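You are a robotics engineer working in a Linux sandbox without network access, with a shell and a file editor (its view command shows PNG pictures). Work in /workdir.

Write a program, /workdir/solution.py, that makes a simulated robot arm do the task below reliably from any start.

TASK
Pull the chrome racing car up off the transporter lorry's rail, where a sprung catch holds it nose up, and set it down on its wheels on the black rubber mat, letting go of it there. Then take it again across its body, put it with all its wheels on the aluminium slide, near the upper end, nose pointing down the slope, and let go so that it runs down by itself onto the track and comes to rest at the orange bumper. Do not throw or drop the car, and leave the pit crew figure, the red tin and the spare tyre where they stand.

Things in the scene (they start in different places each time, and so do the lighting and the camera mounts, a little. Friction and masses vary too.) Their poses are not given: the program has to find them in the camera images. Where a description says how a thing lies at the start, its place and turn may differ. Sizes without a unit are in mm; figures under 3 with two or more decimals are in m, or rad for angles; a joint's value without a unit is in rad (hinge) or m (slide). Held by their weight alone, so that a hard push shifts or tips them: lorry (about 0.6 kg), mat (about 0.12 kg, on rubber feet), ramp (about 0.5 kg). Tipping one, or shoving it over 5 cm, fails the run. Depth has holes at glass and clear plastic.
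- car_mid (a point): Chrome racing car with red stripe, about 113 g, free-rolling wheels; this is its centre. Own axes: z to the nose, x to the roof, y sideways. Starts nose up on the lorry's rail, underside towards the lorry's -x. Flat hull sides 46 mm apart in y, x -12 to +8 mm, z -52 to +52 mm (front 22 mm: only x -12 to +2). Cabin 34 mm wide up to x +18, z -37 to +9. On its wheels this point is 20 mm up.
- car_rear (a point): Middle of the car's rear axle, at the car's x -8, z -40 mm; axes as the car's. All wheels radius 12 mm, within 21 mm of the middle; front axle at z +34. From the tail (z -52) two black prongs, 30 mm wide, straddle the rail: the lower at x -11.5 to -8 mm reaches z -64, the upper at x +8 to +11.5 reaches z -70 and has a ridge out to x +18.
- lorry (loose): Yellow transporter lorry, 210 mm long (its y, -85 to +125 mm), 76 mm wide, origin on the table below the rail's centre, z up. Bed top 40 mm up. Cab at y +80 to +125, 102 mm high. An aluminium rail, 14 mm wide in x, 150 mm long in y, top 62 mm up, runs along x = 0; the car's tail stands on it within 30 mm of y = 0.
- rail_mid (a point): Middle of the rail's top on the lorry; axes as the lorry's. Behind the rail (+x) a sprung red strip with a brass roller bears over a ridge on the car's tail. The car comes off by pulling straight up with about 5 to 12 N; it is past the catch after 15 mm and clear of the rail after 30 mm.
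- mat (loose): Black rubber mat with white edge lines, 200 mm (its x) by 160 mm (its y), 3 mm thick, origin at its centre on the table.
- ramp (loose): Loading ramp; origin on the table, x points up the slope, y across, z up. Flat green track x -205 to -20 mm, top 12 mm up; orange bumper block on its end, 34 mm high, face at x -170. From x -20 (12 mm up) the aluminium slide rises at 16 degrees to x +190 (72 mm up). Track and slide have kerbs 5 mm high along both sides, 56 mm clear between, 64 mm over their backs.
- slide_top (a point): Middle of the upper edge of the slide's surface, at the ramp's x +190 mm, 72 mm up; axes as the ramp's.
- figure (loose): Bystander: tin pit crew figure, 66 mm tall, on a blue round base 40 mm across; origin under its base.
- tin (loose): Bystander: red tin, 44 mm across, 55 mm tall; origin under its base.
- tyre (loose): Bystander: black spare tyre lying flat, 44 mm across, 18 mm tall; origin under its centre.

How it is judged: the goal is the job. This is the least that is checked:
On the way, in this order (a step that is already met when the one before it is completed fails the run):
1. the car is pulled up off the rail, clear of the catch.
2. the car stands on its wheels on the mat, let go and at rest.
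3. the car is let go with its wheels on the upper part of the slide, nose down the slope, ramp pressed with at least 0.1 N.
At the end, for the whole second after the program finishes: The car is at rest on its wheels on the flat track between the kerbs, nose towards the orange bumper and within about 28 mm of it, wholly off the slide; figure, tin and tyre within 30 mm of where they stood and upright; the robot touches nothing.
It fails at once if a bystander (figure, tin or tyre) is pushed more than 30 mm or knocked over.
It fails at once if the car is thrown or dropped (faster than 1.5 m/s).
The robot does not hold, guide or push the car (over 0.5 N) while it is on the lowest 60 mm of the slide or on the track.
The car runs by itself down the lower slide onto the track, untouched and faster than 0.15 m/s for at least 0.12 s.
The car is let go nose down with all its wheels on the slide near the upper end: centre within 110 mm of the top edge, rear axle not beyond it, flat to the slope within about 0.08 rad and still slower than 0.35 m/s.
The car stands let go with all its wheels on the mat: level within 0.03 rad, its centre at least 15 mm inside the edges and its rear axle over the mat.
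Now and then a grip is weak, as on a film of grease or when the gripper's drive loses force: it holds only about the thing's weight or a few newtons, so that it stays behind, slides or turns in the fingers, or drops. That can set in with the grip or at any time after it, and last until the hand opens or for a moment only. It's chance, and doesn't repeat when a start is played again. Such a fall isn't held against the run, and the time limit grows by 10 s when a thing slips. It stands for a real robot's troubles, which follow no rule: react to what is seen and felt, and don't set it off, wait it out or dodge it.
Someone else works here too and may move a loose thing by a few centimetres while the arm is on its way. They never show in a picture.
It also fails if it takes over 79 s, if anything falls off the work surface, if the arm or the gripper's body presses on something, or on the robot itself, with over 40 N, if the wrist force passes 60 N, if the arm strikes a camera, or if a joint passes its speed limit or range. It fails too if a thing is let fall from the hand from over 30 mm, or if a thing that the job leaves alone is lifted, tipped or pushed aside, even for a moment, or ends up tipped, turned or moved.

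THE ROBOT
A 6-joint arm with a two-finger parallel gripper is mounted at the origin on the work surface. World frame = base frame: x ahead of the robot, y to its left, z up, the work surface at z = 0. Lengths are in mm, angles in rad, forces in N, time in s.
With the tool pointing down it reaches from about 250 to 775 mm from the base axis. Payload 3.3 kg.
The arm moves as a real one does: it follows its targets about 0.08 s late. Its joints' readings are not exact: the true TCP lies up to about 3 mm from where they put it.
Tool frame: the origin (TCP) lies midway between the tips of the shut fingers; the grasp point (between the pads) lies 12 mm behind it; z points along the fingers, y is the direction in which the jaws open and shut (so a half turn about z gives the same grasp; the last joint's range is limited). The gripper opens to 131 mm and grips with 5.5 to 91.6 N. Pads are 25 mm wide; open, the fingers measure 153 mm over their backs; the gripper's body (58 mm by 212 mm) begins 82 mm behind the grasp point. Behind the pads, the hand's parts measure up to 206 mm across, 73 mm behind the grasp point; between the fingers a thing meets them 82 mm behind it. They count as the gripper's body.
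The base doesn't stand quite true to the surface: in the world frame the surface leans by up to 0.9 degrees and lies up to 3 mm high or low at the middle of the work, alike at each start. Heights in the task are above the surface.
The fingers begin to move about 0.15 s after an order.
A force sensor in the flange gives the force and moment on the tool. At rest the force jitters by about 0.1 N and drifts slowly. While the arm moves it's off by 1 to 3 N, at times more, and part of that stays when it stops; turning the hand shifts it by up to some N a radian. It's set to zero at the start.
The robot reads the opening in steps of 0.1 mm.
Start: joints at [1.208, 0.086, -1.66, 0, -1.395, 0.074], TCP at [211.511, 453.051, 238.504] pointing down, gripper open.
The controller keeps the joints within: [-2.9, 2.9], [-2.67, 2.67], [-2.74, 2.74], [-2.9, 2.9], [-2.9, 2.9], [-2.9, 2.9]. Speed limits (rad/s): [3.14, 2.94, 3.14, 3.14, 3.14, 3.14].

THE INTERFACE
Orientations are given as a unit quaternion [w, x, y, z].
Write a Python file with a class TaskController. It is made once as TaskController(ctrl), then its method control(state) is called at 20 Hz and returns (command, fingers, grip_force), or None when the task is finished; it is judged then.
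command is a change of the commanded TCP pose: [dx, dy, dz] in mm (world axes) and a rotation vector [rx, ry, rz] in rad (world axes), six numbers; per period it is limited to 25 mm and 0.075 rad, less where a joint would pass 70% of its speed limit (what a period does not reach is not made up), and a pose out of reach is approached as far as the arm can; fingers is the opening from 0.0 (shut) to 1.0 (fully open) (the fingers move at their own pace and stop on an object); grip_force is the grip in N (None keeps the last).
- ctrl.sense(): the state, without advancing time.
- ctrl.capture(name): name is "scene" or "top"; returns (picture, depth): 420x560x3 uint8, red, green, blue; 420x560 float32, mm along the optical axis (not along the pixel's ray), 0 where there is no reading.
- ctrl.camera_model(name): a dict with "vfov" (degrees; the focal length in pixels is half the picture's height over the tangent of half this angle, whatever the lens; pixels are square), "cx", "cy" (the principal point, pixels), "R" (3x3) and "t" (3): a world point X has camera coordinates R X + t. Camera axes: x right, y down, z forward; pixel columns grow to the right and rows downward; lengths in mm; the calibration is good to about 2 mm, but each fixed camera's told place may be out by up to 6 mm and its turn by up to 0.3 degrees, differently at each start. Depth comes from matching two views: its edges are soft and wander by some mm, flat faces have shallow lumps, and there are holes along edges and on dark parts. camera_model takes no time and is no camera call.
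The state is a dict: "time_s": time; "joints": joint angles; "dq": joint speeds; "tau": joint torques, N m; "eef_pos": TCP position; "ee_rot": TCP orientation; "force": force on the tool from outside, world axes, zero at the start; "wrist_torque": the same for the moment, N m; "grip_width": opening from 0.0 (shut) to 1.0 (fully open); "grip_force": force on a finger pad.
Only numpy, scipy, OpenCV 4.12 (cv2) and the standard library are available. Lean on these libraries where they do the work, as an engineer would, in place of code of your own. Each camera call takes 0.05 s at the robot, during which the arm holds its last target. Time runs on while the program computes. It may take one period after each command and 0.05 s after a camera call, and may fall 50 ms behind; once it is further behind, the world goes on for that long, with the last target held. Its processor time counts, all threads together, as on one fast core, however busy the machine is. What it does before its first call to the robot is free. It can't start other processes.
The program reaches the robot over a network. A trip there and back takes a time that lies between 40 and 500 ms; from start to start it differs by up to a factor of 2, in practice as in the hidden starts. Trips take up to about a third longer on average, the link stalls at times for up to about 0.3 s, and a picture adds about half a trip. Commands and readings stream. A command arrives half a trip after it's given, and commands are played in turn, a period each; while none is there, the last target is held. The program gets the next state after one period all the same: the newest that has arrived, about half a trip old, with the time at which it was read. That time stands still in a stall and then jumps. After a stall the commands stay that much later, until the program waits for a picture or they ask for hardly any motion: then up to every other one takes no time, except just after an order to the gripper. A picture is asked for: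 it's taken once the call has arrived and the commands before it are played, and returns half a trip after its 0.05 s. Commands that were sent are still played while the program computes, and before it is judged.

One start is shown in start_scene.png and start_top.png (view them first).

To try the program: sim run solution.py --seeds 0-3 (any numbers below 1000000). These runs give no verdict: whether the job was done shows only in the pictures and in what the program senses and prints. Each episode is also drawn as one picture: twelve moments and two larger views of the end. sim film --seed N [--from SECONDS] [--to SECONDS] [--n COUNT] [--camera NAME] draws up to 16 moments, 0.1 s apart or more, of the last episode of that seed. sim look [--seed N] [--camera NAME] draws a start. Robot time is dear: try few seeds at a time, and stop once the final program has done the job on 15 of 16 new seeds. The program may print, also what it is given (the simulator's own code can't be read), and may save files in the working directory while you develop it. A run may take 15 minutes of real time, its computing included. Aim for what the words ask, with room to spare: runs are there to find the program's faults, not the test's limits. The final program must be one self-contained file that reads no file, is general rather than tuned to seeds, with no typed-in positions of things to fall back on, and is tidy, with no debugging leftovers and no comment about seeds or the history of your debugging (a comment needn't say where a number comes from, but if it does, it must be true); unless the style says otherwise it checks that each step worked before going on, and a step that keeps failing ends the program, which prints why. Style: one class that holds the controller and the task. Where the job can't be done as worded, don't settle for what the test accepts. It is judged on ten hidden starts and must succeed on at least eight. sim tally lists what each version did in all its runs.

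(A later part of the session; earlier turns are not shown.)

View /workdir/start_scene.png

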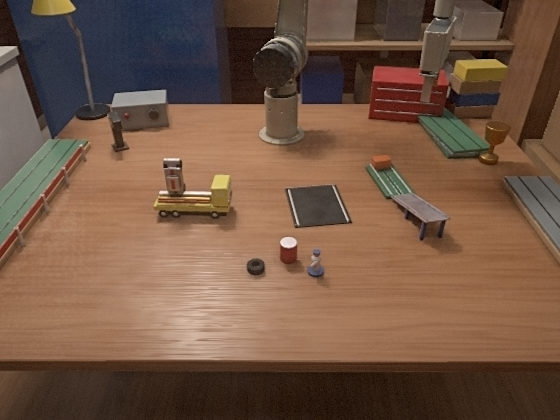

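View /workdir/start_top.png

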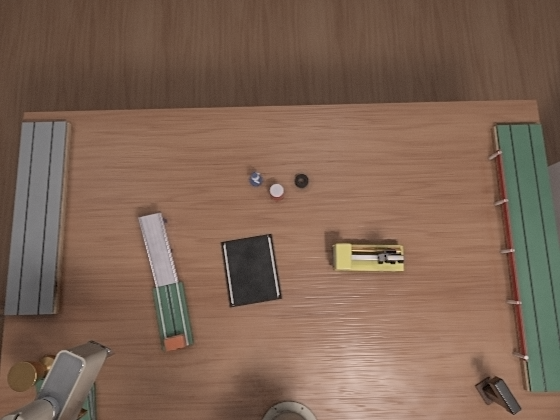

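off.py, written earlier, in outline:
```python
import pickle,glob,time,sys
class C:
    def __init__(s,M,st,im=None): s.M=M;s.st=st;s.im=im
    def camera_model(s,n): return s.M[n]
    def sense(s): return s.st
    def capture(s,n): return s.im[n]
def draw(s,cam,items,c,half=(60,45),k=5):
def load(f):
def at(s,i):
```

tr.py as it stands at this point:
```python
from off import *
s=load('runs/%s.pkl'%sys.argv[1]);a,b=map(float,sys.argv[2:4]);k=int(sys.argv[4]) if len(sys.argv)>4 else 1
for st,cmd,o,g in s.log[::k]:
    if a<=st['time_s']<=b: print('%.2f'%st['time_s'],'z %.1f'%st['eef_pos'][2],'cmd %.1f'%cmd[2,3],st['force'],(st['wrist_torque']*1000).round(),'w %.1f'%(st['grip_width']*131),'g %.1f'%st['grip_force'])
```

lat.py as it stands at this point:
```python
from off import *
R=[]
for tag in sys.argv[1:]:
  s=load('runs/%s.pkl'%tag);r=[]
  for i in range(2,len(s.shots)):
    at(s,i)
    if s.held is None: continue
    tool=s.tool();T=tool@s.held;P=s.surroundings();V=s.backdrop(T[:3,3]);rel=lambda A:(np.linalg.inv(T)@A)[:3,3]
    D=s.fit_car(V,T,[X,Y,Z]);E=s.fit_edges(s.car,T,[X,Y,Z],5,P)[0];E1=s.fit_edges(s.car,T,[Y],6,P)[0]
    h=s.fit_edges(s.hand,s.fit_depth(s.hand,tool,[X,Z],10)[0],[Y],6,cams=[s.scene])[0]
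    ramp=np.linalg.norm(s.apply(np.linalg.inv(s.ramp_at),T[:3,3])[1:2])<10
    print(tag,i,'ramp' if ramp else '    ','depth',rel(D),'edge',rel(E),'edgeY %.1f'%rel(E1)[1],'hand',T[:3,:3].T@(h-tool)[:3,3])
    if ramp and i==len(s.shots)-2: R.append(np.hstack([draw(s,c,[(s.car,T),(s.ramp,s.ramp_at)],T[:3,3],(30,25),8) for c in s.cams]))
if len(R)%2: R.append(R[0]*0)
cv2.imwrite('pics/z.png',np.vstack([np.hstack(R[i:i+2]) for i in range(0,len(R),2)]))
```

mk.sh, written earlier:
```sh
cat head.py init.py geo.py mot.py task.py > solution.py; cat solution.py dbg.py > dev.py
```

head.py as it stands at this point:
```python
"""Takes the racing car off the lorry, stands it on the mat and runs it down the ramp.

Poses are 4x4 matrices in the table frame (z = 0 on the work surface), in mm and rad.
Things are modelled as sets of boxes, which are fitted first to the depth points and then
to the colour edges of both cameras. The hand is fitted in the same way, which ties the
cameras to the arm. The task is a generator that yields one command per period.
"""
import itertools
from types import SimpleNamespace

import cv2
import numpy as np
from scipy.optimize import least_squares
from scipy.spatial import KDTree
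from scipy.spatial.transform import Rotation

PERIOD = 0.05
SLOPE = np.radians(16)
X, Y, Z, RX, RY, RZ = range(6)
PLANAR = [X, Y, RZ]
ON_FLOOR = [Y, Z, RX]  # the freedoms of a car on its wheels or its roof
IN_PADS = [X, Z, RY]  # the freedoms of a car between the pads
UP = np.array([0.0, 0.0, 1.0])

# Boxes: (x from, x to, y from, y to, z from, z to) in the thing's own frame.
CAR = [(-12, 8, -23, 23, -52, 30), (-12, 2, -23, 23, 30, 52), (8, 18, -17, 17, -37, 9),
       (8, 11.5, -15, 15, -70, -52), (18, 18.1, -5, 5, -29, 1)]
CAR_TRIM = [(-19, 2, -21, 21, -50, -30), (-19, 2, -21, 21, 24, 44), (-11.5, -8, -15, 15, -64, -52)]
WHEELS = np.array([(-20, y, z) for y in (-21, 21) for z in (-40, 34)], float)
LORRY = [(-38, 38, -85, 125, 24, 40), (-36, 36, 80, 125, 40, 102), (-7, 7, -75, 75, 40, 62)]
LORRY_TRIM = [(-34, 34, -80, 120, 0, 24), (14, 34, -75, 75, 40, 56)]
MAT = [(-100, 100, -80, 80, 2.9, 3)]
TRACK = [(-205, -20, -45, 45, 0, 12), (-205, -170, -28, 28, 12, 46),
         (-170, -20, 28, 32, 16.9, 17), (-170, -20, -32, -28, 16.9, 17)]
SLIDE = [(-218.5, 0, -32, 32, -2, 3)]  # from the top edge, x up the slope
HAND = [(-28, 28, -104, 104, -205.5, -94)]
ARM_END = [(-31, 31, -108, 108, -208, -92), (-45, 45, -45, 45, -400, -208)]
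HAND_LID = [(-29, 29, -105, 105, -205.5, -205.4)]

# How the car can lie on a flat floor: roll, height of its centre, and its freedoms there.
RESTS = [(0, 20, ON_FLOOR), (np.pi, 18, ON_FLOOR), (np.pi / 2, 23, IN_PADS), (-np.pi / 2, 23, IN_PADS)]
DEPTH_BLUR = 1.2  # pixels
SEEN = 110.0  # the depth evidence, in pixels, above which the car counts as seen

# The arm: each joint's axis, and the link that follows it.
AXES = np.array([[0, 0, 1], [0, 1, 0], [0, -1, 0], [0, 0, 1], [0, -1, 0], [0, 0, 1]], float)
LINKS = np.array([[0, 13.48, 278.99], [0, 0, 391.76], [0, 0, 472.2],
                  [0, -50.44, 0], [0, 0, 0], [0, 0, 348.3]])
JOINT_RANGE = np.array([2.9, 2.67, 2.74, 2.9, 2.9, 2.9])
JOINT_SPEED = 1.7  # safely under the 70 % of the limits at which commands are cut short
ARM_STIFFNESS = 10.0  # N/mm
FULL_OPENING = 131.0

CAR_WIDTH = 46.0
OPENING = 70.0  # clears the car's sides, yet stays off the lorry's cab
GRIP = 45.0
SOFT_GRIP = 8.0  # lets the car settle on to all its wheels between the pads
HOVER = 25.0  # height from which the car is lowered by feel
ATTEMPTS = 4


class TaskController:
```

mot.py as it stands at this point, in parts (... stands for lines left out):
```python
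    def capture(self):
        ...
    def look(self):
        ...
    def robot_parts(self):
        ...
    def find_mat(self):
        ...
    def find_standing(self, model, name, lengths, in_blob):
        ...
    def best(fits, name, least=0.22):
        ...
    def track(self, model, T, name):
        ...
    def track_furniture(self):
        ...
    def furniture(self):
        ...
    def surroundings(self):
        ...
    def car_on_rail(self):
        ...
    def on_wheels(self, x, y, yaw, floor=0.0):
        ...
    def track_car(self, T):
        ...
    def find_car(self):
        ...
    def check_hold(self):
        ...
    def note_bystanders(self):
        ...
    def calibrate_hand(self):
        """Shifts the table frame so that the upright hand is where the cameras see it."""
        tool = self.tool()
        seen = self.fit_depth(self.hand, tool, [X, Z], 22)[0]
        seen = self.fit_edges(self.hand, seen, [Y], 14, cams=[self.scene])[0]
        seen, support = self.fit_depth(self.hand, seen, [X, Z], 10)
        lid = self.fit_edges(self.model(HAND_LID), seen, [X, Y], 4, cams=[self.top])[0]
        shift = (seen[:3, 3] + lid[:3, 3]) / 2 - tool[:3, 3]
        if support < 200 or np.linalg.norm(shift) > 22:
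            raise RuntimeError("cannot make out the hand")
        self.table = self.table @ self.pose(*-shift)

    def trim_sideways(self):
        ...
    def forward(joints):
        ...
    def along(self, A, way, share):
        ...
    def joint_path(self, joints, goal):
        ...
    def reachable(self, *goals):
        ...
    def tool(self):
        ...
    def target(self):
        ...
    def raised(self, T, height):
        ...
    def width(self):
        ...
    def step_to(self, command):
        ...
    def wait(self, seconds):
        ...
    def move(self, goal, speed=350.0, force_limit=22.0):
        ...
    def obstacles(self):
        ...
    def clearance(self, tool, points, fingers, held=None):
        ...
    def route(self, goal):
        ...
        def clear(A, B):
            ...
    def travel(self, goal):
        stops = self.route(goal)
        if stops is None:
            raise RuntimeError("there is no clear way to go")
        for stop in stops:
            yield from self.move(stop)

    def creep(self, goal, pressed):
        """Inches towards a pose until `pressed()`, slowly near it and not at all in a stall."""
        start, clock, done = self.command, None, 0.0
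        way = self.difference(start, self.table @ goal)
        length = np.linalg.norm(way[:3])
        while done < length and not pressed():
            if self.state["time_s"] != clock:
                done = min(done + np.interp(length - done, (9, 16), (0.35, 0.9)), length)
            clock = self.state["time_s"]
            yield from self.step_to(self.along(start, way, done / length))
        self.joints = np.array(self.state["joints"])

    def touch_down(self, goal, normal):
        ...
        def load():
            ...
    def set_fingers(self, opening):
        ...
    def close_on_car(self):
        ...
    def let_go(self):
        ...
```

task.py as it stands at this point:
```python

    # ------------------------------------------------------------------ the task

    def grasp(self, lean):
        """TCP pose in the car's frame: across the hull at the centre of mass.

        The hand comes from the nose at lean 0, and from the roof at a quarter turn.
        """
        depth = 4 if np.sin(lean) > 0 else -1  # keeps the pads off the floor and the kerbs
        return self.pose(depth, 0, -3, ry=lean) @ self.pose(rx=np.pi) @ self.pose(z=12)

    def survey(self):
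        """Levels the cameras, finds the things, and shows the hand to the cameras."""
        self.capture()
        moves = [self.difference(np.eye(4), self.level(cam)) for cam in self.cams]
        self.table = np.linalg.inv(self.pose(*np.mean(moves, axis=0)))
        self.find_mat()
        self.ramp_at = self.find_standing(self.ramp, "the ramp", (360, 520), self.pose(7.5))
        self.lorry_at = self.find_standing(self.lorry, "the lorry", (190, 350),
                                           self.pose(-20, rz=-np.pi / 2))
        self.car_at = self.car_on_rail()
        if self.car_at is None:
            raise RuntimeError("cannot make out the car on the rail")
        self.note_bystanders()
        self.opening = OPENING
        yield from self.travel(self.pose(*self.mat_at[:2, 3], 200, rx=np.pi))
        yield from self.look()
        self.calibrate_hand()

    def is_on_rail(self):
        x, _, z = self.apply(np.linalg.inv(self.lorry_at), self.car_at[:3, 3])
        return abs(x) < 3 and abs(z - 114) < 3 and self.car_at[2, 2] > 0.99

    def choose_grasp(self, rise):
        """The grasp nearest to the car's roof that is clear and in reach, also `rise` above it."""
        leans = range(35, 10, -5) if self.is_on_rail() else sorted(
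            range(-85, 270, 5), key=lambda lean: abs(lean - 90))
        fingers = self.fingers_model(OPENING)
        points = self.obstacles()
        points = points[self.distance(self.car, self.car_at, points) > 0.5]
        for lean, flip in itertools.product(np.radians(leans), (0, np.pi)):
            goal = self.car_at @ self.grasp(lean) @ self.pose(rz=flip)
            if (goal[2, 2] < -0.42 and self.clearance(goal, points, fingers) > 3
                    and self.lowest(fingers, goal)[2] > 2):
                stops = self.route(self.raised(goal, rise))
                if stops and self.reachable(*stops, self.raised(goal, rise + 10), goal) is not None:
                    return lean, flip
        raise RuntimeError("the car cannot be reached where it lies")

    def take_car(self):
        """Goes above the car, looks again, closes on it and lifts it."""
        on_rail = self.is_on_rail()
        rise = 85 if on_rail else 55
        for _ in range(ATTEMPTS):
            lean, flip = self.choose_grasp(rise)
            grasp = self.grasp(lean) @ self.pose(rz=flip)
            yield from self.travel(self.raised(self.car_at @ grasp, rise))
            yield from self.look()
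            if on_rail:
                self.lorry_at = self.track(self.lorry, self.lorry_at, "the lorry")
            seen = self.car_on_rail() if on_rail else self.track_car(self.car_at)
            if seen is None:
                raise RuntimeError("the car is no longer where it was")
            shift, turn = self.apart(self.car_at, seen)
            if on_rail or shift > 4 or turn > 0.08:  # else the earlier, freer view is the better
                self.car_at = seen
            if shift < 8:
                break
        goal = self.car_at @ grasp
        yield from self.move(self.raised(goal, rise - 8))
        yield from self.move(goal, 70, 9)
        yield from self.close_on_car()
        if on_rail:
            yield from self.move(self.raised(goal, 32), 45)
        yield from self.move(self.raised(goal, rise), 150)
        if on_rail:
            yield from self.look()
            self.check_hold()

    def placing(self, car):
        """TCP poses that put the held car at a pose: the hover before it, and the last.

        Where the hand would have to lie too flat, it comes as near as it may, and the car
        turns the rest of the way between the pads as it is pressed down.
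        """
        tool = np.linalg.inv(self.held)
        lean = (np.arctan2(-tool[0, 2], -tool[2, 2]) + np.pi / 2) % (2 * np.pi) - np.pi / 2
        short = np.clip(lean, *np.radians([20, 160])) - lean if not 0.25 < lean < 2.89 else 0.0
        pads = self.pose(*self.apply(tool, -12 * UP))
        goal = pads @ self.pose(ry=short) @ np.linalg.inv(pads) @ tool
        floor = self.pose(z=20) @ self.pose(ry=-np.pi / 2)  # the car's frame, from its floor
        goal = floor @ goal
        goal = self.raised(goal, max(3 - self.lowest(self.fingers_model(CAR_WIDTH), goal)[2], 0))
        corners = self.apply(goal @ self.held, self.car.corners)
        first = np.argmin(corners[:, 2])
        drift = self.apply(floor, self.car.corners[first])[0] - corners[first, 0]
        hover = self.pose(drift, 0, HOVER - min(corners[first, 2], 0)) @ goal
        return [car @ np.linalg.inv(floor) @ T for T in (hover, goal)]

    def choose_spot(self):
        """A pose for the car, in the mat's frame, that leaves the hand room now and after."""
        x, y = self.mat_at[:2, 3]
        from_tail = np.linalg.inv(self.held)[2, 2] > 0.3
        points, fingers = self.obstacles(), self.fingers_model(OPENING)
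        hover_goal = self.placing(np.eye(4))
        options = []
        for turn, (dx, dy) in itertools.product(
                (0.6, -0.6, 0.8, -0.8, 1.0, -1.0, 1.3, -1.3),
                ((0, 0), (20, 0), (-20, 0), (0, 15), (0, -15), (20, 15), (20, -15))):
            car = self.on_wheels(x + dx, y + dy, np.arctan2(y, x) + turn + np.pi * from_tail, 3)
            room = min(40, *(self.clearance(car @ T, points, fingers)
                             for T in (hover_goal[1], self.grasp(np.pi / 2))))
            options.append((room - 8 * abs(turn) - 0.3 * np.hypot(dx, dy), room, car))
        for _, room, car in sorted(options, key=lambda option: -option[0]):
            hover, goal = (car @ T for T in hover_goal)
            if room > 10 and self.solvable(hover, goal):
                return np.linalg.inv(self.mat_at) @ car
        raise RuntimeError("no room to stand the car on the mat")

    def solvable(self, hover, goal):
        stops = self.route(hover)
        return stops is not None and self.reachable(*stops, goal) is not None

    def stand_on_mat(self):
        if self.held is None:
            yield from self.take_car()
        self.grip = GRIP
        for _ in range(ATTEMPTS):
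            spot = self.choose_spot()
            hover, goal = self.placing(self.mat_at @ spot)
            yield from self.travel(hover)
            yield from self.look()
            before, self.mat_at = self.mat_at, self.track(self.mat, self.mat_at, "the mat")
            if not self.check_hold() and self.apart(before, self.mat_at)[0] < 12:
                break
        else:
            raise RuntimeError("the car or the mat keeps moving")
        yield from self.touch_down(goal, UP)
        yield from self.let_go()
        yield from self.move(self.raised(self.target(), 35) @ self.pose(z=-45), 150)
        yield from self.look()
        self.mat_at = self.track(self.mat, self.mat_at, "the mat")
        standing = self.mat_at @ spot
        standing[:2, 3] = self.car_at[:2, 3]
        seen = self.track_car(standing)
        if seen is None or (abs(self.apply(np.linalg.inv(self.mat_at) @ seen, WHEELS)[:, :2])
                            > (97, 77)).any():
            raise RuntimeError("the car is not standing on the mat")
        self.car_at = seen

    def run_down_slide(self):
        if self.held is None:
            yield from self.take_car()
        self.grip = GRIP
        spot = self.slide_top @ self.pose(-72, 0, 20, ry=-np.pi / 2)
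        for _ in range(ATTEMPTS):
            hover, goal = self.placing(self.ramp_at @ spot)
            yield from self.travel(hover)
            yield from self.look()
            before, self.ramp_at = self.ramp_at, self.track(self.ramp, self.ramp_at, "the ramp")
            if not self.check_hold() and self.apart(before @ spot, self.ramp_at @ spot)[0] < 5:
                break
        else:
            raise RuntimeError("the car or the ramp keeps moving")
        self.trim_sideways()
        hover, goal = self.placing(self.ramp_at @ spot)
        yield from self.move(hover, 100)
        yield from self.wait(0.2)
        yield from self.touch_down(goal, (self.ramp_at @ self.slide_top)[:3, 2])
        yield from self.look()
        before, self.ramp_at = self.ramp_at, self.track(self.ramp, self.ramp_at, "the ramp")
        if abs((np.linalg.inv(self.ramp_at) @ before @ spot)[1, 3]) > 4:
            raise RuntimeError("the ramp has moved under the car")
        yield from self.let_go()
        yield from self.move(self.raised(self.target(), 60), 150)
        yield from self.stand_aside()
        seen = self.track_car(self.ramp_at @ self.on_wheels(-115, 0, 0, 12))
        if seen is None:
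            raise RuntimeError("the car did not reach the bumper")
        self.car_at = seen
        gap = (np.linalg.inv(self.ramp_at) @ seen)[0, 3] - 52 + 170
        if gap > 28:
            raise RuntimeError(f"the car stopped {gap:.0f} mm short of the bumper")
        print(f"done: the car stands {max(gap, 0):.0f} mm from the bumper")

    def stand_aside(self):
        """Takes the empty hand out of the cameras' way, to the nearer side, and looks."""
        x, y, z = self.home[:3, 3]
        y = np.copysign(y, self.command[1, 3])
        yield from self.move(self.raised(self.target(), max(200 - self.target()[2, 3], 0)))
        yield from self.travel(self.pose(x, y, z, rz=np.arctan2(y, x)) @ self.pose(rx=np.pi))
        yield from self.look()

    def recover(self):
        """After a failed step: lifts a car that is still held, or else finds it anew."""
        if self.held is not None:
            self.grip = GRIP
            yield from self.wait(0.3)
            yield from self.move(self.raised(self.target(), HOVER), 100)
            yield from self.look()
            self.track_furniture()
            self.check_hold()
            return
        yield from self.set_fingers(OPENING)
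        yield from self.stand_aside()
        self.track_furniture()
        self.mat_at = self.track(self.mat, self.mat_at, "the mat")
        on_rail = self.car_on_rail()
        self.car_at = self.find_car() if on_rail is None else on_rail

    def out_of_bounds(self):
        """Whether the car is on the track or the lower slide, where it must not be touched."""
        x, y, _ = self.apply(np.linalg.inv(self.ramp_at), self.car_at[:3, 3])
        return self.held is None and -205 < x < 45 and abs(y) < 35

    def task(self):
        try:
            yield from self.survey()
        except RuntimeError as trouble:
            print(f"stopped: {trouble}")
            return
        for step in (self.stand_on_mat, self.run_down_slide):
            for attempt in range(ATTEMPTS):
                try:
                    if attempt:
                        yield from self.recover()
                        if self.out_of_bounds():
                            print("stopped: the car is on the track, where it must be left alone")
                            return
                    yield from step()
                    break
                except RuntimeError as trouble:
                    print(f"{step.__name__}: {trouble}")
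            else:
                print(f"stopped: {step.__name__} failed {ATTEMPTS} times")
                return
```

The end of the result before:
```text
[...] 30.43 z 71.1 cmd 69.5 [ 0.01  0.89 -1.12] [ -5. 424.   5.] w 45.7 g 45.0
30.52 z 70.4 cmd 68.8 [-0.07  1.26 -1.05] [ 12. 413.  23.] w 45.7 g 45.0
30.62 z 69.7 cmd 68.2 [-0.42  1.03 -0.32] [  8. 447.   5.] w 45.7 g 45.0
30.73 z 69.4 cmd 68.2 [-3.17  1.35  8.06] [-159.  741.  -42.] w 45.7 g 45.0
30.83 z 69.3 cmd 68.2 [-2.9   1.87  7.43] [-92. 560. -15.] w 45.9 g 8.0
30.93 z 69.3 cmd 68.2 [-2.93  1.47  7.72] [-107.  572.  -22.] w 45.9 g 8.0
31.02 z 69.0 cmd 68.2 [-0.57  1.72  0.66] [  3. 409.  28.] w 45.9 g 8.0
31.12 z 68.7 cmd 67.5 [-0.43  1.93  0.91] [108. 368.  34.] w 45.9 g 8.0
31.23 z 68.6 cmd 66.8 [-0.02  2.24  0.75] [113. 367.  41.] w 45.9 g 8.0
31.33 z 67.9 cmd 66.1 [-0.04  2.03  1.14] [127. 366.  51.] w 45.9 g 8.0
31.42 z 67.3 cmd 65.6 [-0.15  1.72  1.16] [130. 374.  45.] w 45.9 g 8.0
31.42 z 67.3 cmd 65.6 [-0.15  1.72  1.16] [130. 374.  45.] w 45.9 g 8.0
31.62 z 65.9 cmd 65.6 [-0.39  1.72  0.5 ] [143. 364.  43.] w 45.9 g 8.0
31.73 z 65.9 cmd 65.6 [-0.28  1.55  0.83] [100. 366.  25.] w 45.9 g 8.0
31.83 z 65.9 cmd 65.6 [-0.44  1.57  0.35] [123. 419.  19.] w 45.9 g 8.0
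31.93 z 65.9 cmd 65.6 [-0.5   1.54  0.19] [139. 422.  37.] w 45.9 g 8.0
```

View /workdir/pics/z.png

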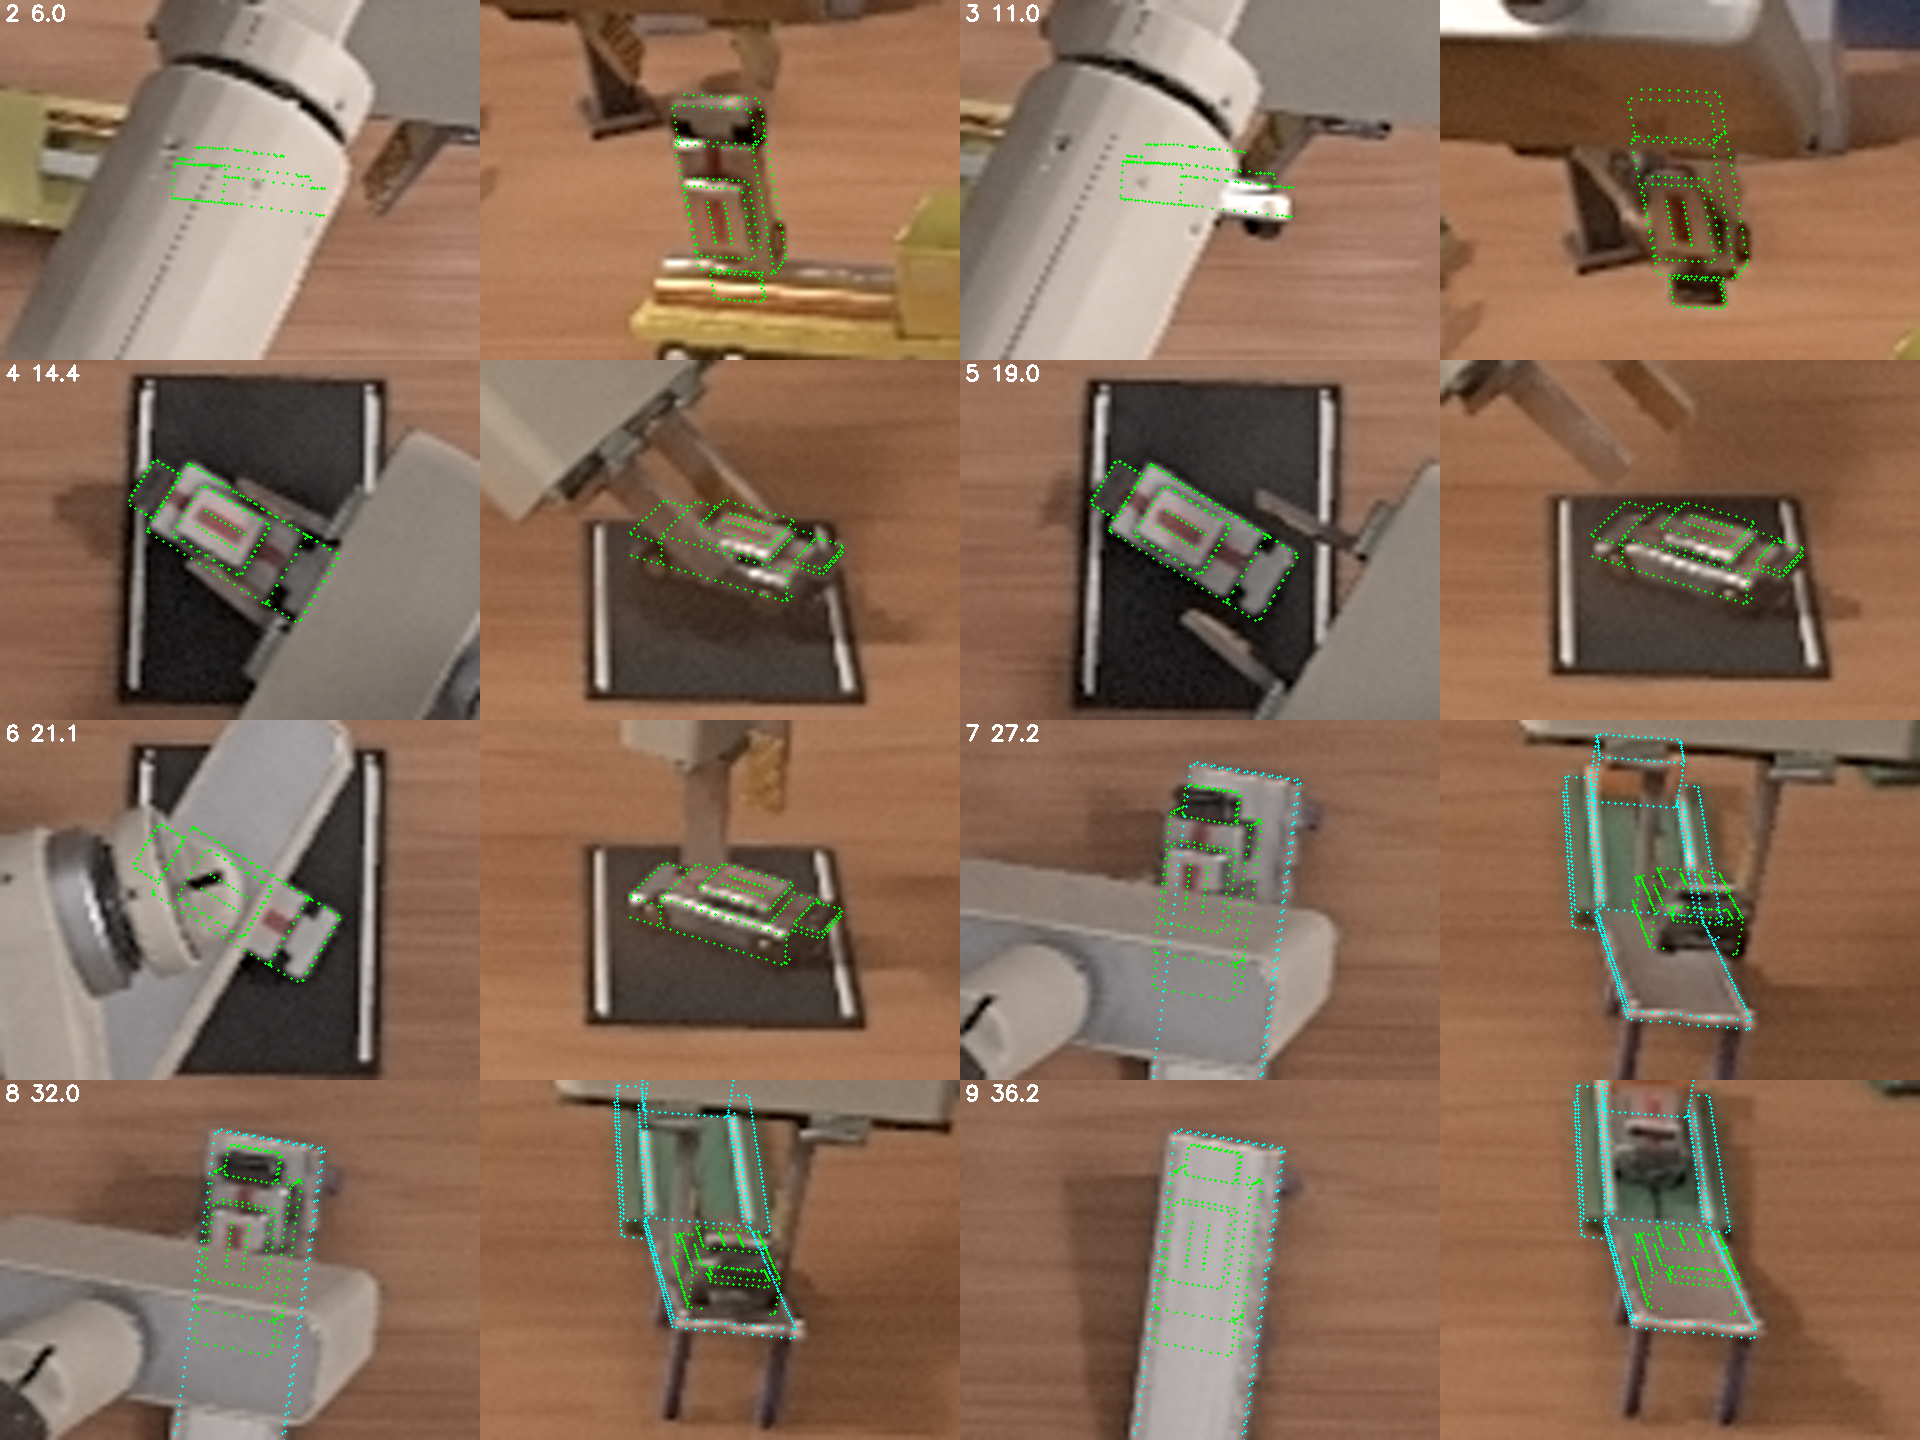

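```bash
cd /workdir; export OMP_NUM_THREADS=1 OPENBLAS_NUM_THREADS=1; cat > t9.py <<'E'
from off import *
A=[]
for f in sorted(glob.glob('runs/*.pkl')):
  s=load(f)
  if len(s.shots)<9 or f[5:11] in('629001','629988','632021'): continue
  at(s,1);s.calibrate_hand();tb=s.table;tool=s.tool();lid=s.model(HAND_LID)
  d=s.fit_depth(s.hand,tool,[X,Z],10,cams=[s.scene])[0];e=s.fit_edges(s.hand,d,[Y],8,cams=[s.scene])[0];l=s.fit_edges(lid,tool,[X,Y],5,cams=[s.top])[0]
  row=[*(e-tool)[:2,3],*(l-tool)[:2,3]];o={}
  for i in range(3,len(s.shots)):
    at(s,i);s.table=tb
    if s.held is None: continue
    tool=s.tool();T=tool@s.held;V=s.backdrop(T[:3,3]);D=s.fit_car(V,T,[X,Y,Z]);E=s.fit_edges(s.car,D,[X,Y,Z],4,s.surroundings())[0]
    k='rail' if T[2,2]>.9 else 'mat' if T[2,0]>.99 else 'slide'
    o.setdefault(k,np.r_[(np.linalg.inv(T)@((D+E)/2))[:3,3],np.arctan2(-T[0,1],T[1,1])])
  print(f[5:11],np.array(row),*o.values());A.append(np.r_[row,*o.values()])
print(np.mean(A,0),np.std(A,0))
E
python3 t9.py
```

```text
610373 [-1.97 -0.    1.65 -0.  ] [-1.44  0.44 -0.36  0.04] [-1.6   0.14 -1.42  0.77] [ 1.78 -0.67  3.36 -0.14]
617641 [-2.2 -0.4  2.2  0.7] [-4.83 -1.65 -2.06 -0.1 ] [-5.46 -1.33 -1.19  1.04] [ 3.02  5.76  2.23 -0.15]
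623810 [-2.09  0.7   2.1   1.25] [-4.74  0.07 -1.73 -0.16] [-1.18  4.29 -0.7  -0.57] [ 0.39  2.59  0.01 -0.18]
624278 [-2.33  2.7   2.5  -6.8 ] [-2.54  0.72  0.34 -0.1 ] [-0.48  5.81 -2.37 -0.33] [ 4.4   0.81  1.45 -0.2 ]
624690 [-1.2  -1.    1.25  0.65] [ 0.05 -2.7   0.78 -0.09] [-0.64  0.47 -3.95  0.64] [ 1.5   1.27  1.03 -0.18]
633179 [-2.8  1.6  2.5  0. ] [-2.29 -2.02 -5.45 -0.08] [-3.92  3.98 -2.45 -1.13] [-0.35  3.97  2.98  0.13]
646686 [-1.65 -0.3   1.55  0.5 ] [-2.66  0.86 -1.35  0.11] [-1.51  3.89 -0.77 -0.8 ] [2.9  0.96 1.66 0.17]
646804 [-2.06  0.    1.95 -0.  ] [-6.3   0.99 -2.13 -0.17] [-2.07  1.31 -0.4   0.63] [ 0.56  0.96  3.21 -0.13]
[-2.04  0.41  1.96 -0.46 -3.09 -0.41 -1.5  -0.07 -2.11  2.32 -1.66  0.03  1.78  1.96  1.99 -0.09] [0.44 1.13 0.42 2.43 1.93 1.38 1.81 0.09 1.61 2.34 1.12 0.78 1.49 1.92 1.1  0.14]
```

```bash
cd /workdir; export OMP_NUM_THREADS=1 OPENBLAS_NUM_THREADS=1; python3 - <<'E'
s=open('head.py').read()
s=s.replace("HAND = [(-28, 28, -104, 104, -205.5, -94)]","HAND = [(-24.5, 24.5, -104, 104, -205.5, -94)]  # as the depth shows its tapering body")
open('head.py','w').write(s)
s=open('mot.py').read()
s=s.replace("seen, [X, Y], 4, cams=[self.top])","seen, [X], 4, cams=[self.top])")
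s=s.replace("    def creep(","""    def move_first(self, goals, speed):
        \"\"\"Goes straight to the first of some poses that is in reach.\"\"\"
        yield from self.move(next((T for T in goals if self.reachable(T) is not None), goals[-1]),
                             speed)

    def creep(""")
open('mot.py','w').write(s)
s=open('task.py').read()
s=s.replace("depth = 4 if","depth = 3.5 if")
s=s.replace("        yield from self.travel(self.pose(*self.mat_at[:2, 3], 200, rx=np.pi))\n","        yield from self.travel(self.pose(*SHOW_HAND, rx=np.pi))\n")
s=s.replace("        yield from self.move(self.raised(self.target(), 35) @ self.pose(z=-45), 150)\n","""        yield from self.move_first([self.raised(self.target(), up) @ self.pose(z=-back)
                                    for up, back in ((35, 45), (45, 20), (55, 0))], 150)
""")
s=s.replace("        yield from self.move(self.raised(self.target(), max(200 - self.target()[2, 3], 0)))\n","""        here = self.target()
        yield from self.move_first([self.raised(here, max(height - here[2, 3], 0))
                                    for height in range(200, 0, -20)], 250)
""")
s=s.replace("        yield from self.move(self.raised(self.target(), 60), 150)\n        yield from self.stand_aside()","        yield from self.stand_aside()")
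s=s.replace('''        on_rail = self.is_on_rail()
        rise =''','''        if abs(self.car_at[2, 1]) > 0.8:
            yield from self.tip_on_to_wheels()
        on_rail = self.is_on_rail()
        rise =''')
s=s.replace('''    def take_car(self):''','''    def tip_on_to_wheels(self):
        """Rolls the car off its side, pushing its roof along an arc with the shut fingers."""
        roof = self.car_at[:3, 0]
        pivot = (self.pose(*self.car_at[:3, 3], rz=np.arctan2(roof[1], roof[0]))
                 @ self.pose(-20, 0, -21))
        along = (np.linalg.inv(pivot) @ self.car_at @ self.pose(z=-10))[1, 3]
        turn = self.pose(rz=np.pi * (pivot[0, 0] < 0)) @ self.pose(rx=np.pi)
        tips = [(50, 29), (34, 29), *((45 * np.sin(a), 45 * np.cos(a)) for a in (0.6, 0.3, 0, -0.25))]
        start, *arc = [pivot @ self.pose(x + 12.5, along, z) @ turn for x, z in tips]
        if self.clearance(start, self.obstacles(), self.fingers_model(0)) < 3:
            raise RuntimeError("no room to tip the car on to its wheels")
        self.opening = 0.0
        yield from self.travel(self.raised(start, 60))
        yield from self.move(start, 70, 9)
        for T in arc:
            yield from self.move(T, 60, 12)
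        yield from self.recover()
        if abs(self.car_at[2, 1]) > 0.8:
            raise RuntimeError("the car still lies on its side")

    def take_car(self):''')
s=s.replace('''        tool = np.linalg.inv(self.held)
        lean = (np.arctan2(-tool[0, 2], -tool[2, 2]) + np.pi / 2) % (2 * np.pi) - np.pi / 2
''','''        tool, lean = np.linalg.inv(self.held), self.lean()
''')
s=s.replace('''    def placing(self, car):''','''    def lean(self):
        """The hand's lean on the held car, as in `grasp`."""
        return (np.arctan2(-self.held[2, 0], -self.held[2, 2]) + np.pi / 2) % (2 * np.pi) - np.pi / 2

    def placing(self, car):''')
s=s.replace("from_tail = np.linalg.inv(self.held)[2, 2] > 0.3","from_tail = self.lean() > 1.9")
s=s.replace('''        if self.held is None:
            yield from self.take_car()
        self.grip = GRIP
        spot = self.slide_top @ self.pose(-72, 0, 20, ry=-np.pi / 2)
        for _ in range(ATTEMPTS):
''','''        spot = self.slide_top @ self.pose(-72, 0, 20, ry=-np.pi / 2)
        for _ in range(ATTEMPTS):
            if self.held is None:
                yield from self.take_car()
            if not self.fit_for_slide():
                yield from self.stand_on_mat()
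                continue
''')
s=s.replace('''    def run_down_slide(self):''','''    def fit_for_slide(self):
        """Whether the car is held from above, near its middle, with the pads clear of the kerbs."""
        tool = np.linalg.inv(self.held)
        lowest = self.apply(tool, self.fingers_model(CAR_WIDTH).corners)[:, 0].min()
        return abs(self.lean() - np.pi / 2) < 0.6 and abs(tool[2, 3]) < 30 and lowest > -14

    def run_down_slide(self):''')
s=s.replace("            yield from self.take_car()\n        self.grip = GRIP\n","            yield from self.take_car()\n")
open('task.py','w').write(s)
s=open('head.py').read()
s=s.replace("ATTEMPTS = 4","SHOW_HAND = (500, 0, 215)  # TCP position at which both cameras see the hand well\nATTEMPTS = 4")
open('head.py','w').write(s)
E
cat > hack.py <<'E'

Dbg=TaskController
class TaskController(Dbg):
    first=True
    def stand_on_mat(s):
        if s.first:
            s.first=False
            yield from s.take_car()
            x,y=s.mat_at[:2,3]
            car=s.pose(x-20,y,100,rz=.2)@s.pose(**MODE)
            car=s.raised(car,5-s.lowest(s.car,car)[2]);g=car@np.linalg.inv(s.held)
            yield from s.travel(s.raised(g,30)); yield from s.move(g,40)
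            yield from s.let_go(); yield from s.wait(.5)
            raise RuntimeError('staged topple')
        yield from Dbg.stand_on_mat(s)
E
sh mk.sh; (cat dev.py hack.py; echo "MODE=dict(ry=.35)") > roof.py; (cat dev.py hack.py; echo "MODE=dict(rx=.42)") > side.py
sim run roof.py --seeds 6 --film & sim run side.py --seeds 10 --film; wait
```

```text
seed 6: ran (39.9 s, 1.0 s of it while the program computed)
  peaks (forces smoothed over 0.04 s; joint_speed as a share of its limit): {'wrist_N': 12.82, 'joint_speed': 0.55}
  printed:
    tag 643392
    3.2 calib [-1.08 -1.01  1.86] table z at 500 5.2
    3.2 grasp [35.  0.]
    8.4 closed 45.7 [0.04 0.37 1.62]
    10.7 pull peak 4.5 lorry shift [ 0.95 -1.05  0.01]
    stand_on_mat: there is no clear way to go
    10.7 recover
    19.4 touched gap -3.6 cmd -4.0 [-0.32 -0.59  0.39]
    20.0 let go, load was [-0.22 -0.12 -0.89]
    21.5 car [ 1.69 -2.44]
    21.5 grasp [90.  0.]
    25.9 closed 45.7 [-1.05 -0.63  1.15]
    30.1 trim [0. 0.]
    34.0 touched gap -4.1 cmd -4.0 [-0.09 -0.69  1.98]
    35.3 let go, load was [ 0.22  0.27 -0.58]
    38.5 car [-5.09  6.93]
    done: the car stands 0 mm from the bumper
seed 6 drawn, picture: /workdir/pics/film_22_6.png
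1 run
seed 10: ran (49.56 s, 1.12 s of it while the program computed)
  peaks (forces smoothed over 0.04 s; joint_speed as a share of its limit): {'wrist_N': 10.15, 'joint_speed': 0.54}
  printed:
    tag 631068
    3.0 calib [ 0.72 -3.13  2.89] table z at 500 4.7
    3.0 grasp [35.  0.]
    8.3 closed 45.7 [-0.32 -0.73  1.03]
    10.6 pull peak 5.6 lorry shift [ 0.3  -0.04  0.  ]
    13.5 let go, load was [ 0.61  0.09 -1.5 ]
    stand_on_mat: staged topple
    14.0 recover
    17.9 found [580.58 -63.2   20.  ] up in car [ 1. -0.  0.]
    17.9 grasp [90.  0.]
    23.7 closed 45.7 [ 0.31 -0.18  0.52]
    29.8 touched gap -0.1 cmd -1.2 [-1.02 -0.19  9.64]
    30.5 let go, load was [-1.26  0.26  8.43]
    31.9 car [ 2.91 -1.18]
    31.9 grasp [90.  0.]
    35.5 closed 45.7 [ 0.36 -1.03  1.19]
    39.5 trim [ 0.12 -0.89]
    43.6 touched gap 0.5 cmd 0.0 [-3.02  1.29 11.23]
    44.9 let go, load was [-3.36  0.96  9.87]
    48.0 car [-5.46  3.34]
    done: the car stands 0 mm from the bumper
seed 10 drawn, picture: /workdir/pics/film_23_10.png
1 run
```

```bash
cd /workdir; export OMP_NUM_THREADS=1 OPENBLAS_NUM_THREADS=1; python3 tr.py 643392 17.3 20 2; echo; python3 tr.py 643392 32.4 35.3 2; python3 lat.py 643392
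```

View /workdir/pics/film_23_10.png

```text
17.39 z 32.3 cmd 30.1 [ 0.52 -0.42  1.77] [-920.  793.  -27.] w 45.7 g 45.0
17.50 z 31.7 cmd 29.4 [ 1.03 -0.31  1.92] [-919.  797.    3.] w 45.7 g 45.0
17.59 z 30.8 cmd 28.7 [ 0.52 -0.65  1.86] [-922.  816.   -5.] w 45.7 g 45.0
17.69 z 29.9 cmd 28.0 [ 0.05 -0.5   1.6 ] [-906.  810.   -1.] w 45.7 g 45.0
17.79 z 29.2 cmd 27.3 [ 0.49 -0.7   1.85] [-925.  810.  -19.] w 45.7 g 45.0
17.89 z 28.6 cmd 26.6 [ 0.79 -0.9   1.91] [-926.  801.  -11.] w 45.7 g 45.0
17.99 z 27.9 cmd 25.9 [ 0.21 -0.58  1.95] [-910.  804.   -1.] w 45.7 g 45.0
18.09 z 27.2 cmd 25.2 [ 0.32 -0.72  1.74] [-902.  823.   -4.] w 45.7 g 45.0
18.20 z 26.4 cmd 24.5 [ 0.32 -0.75  2.14] [-896.  804.   -6.] w 45.7 g 45.0
18.29 z 25.7 cmd 23.8 [ 0.69 -0.76  2.07] [-903.  798.   -4.] w 45.7 g 45.0
18.39 z 25.0 cmd 23.1 [ 0.55 -0.83  2.29] [-905.  798.  -17.] w 45.7 g 45.0
18.50 z 24.3 cmd 22.4 [ 0.25 -0.92  2.58] [-911.  807.  -11.] w 45.7 g 45.0
18.59 z 23.6 cmd 21.7 [ 0.69 -0.74  2.36] [-913.  802.   -3.] w 45.7 g 45.0
18.69 z 22.9 cmd 21.1 [ 0.55 -0.8   2.19] [-913.  801.  -10.] w 45.7 g 45.0
18.80 z 22.1 cmd 21.1 [ 0.43 -0.57  2.37] [-922.  803.  -18.] w 45.7 g 45.0
18.89 z 21.5 cmd 21.1 [ 0.17 -1.01  1.83] [-899.  797.  -15.] w 45.9 g 8.0
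18.99 z 21.5 cmd 21.1 [ 0.53 -0.87  2.45] [-860.  729.  -12.] w 45.9 g 8.0
19.09 z 21.5 cmd 21.1 [ 0.53 -0.84  2.05] [-845.  744.  -18.] w 45.9 g 8.0
19.19 z 21.5 cmd 21.1 [ 0.5  -1.03  2.58] [-853.  745.  -19.] w 45.9 g 8.0
19.29 z 21.5 cmd 21.1 [ 0.34 -0.8   2.42] [-865.  747.   -2.] w 45.9 g 8.0
19.40 z 21.5 cmd 21.1 [ 0.27 -0.91  2.39] [-852.  749.  -20.] w 45.9 g 8.0
19.50 z 21.5 cmd 21.1 [ 0.45 -0.74  2.41] [-854.  743.   -8.] w 45.9 g 8.0
19.59 z 21.5 cmd 21.1 [ 0.61 -0.99  2.36] [-858.  744.  -20.] w 45.9 g 8.0
19.69 z 21.5 cmd 21.1 [ 0.2  -0.91  2.9 ] [-804.  688.   -5.] w 51.0 g 0.0
19.79 z 21.5 cmd 21.1 [ 0.55 -0.86  3.06] [-789.  674.   -7.] w 66.7 g 0.0
19.89 z 21.5 cmd 21.1 [ 0.44 -0.96  3.09] [-791.  663.  -15.] w 69.6 g 0.0
20.00 z 21.5 cmd 21.1 [ 0.68 -0.66  3.07] [-789.  664.   -6.] w 70.0 g 0.0

32.48 z 69.9 cmd 68.2 [ 1.55 -2.27  0.19] [-100.  376.   87.] w 45.7 g 44.8
32.58 z 69.3 cmd 67.5 [ 1.66 -2.36 -0.02] [-96. 379.  87.] w 45.7 g 44.8
32.68 z 68.6 cmd 66.8 [ 1.5  -2.62 -0.28] [-104.  386.   88.] w 45.7 g 44.8
32.77 z 67.9 cmd 66.2 [ 1.45 -2.43  0.18] [-82. 357.  85.] w 45.7 g 44.8
32.88 z 67.2 cmd 65.5 [ 1.93 -2.03  0.21] [-86. 366.  88.] w 45.7 g 44.8
32.98 z 66.8 cmd 65.5 [-1.8  -0.84 10.76] [169. 480. 130.] w 45.7 g 44.8
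33.08 z 66.7 cmd 65.5 [-1.37 -2.54  9.5 ] [-130.  457.  212.] w 46.1 g 7.9
33.17 z 66.6 cmd 65.5 [-2.27 -1.81 13.01] [-29. 393. 133.] w 46.1 g 8.0
33.28 z 66.3 cmd 65.5 [ 1.33 -2.87  2.41] [-223.  310.   33.] w 45.9 g 8.0
33.38 z 65.7 cmd 64.8 [ 1.25 -3.23  1.7 ] [-232.  367.   40.] w 45.9 g 8.0
33.48 z 65.5 cmd 64.1 [ 1.38 -3.16  2.08] [-273.  338.   47.] w 45.9 g 8.0
33.58 z 65.2 cmd 63.5 [ 1.11 -2.91  2.26] [-219.  350.   78.] w 45.9 g 8.0
33.68 z 64.4 cmd 62.9 [ 0.76 -3.29  1.75] [-284.  355.   50.] w 45.9 g 8.0
33.77 z 63.7 cmd 62.9 [ 1.43 -2.94  1.97] [-266.  357.   53.] w 45.9 g 8.0
33.88 z 63.0 cmd 62.9 [ 1.45 -3.6   2.03] [-293.  349.   54.] w 45.9 g 8.0
33.98 z 62.7 cmd 62.9 [ 1.48 -3.33  2.17] [-275.  366.   60.] w 45.9 g 8.0
34.08 z 62.7 cmd 62.9 [ 1.08 -3.27  2.04] [-275.  369.   57.] w 45.9 g 8.0
34.17 z 62.7 cmd 62.9 [ 1.32 -3.38  2.04] [-260.  359.   65.] w 45.9 g 8.0
34.58 z 62.9 cmd 62.9 [ 1.68 -2.12  0.87] [-72. 389.  88.] w 45.9 g 8.0
34.73 z 63.1 cmd 62.9 [ 1.5  -2.29  0.62] [-59. 387. 108.] w 45.9 g 8.0
34.83 z 63.1 cmd 62.9 [ 1.43 -2.24  0.53] [-66. 397.  97.] w 45.9 g 8.0
34.94 z 63.1 cmd 62.9 [ 1.63 -2.52  0.9 ] [-97. 321.  81.] w 49.7 g 0.0
35.03 z 63.2 cmd 62.9 [ 1.29 -2.65  1.28] [-110.  310.   91.] w 65.2 g 0.0
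35.13 z 63.3 cmd 62.9 [ 1.29 -2.51  1.22] [-107.  315.   74.] w 69.5 g 0.0
35.23 z 63.2 cmd 62.9 [ 1.35 -2.69  1.18] [-101.  323.   68.] w 70.0 g 0.0
643392 3      depth [-0.02 -2.51 -0.79] edge [ 0.   -0.65  1.25] edgeY -0.8 hand [-4.38  0.6   1.64]
643392 4      depth [-0.45 -1.7  -4.01] edge [ 0.   -1.25 -0.  ] edgeY -0.9 hand [-4.85 -1.1   1.51]
643392 5      depth [ 6.82  1.62 -3.62] edge [ 7.    1.25 -3.75] edgeY -0.8 hand [ 4.43  1.5  -4.78]
643392 8 ramp depth [-0.75  0.46  4.09] edge [ 7.7   2.7  -2.85] edgeY 0.3 hand [ 0.54  4.   -4.42]
643392 9 ramp depth [ 4.85  0.05 -1.46] edge [ 3.75  3.75 -0.75] edgeY 2.7 hand [ 0.88  3.   -4.34]
```

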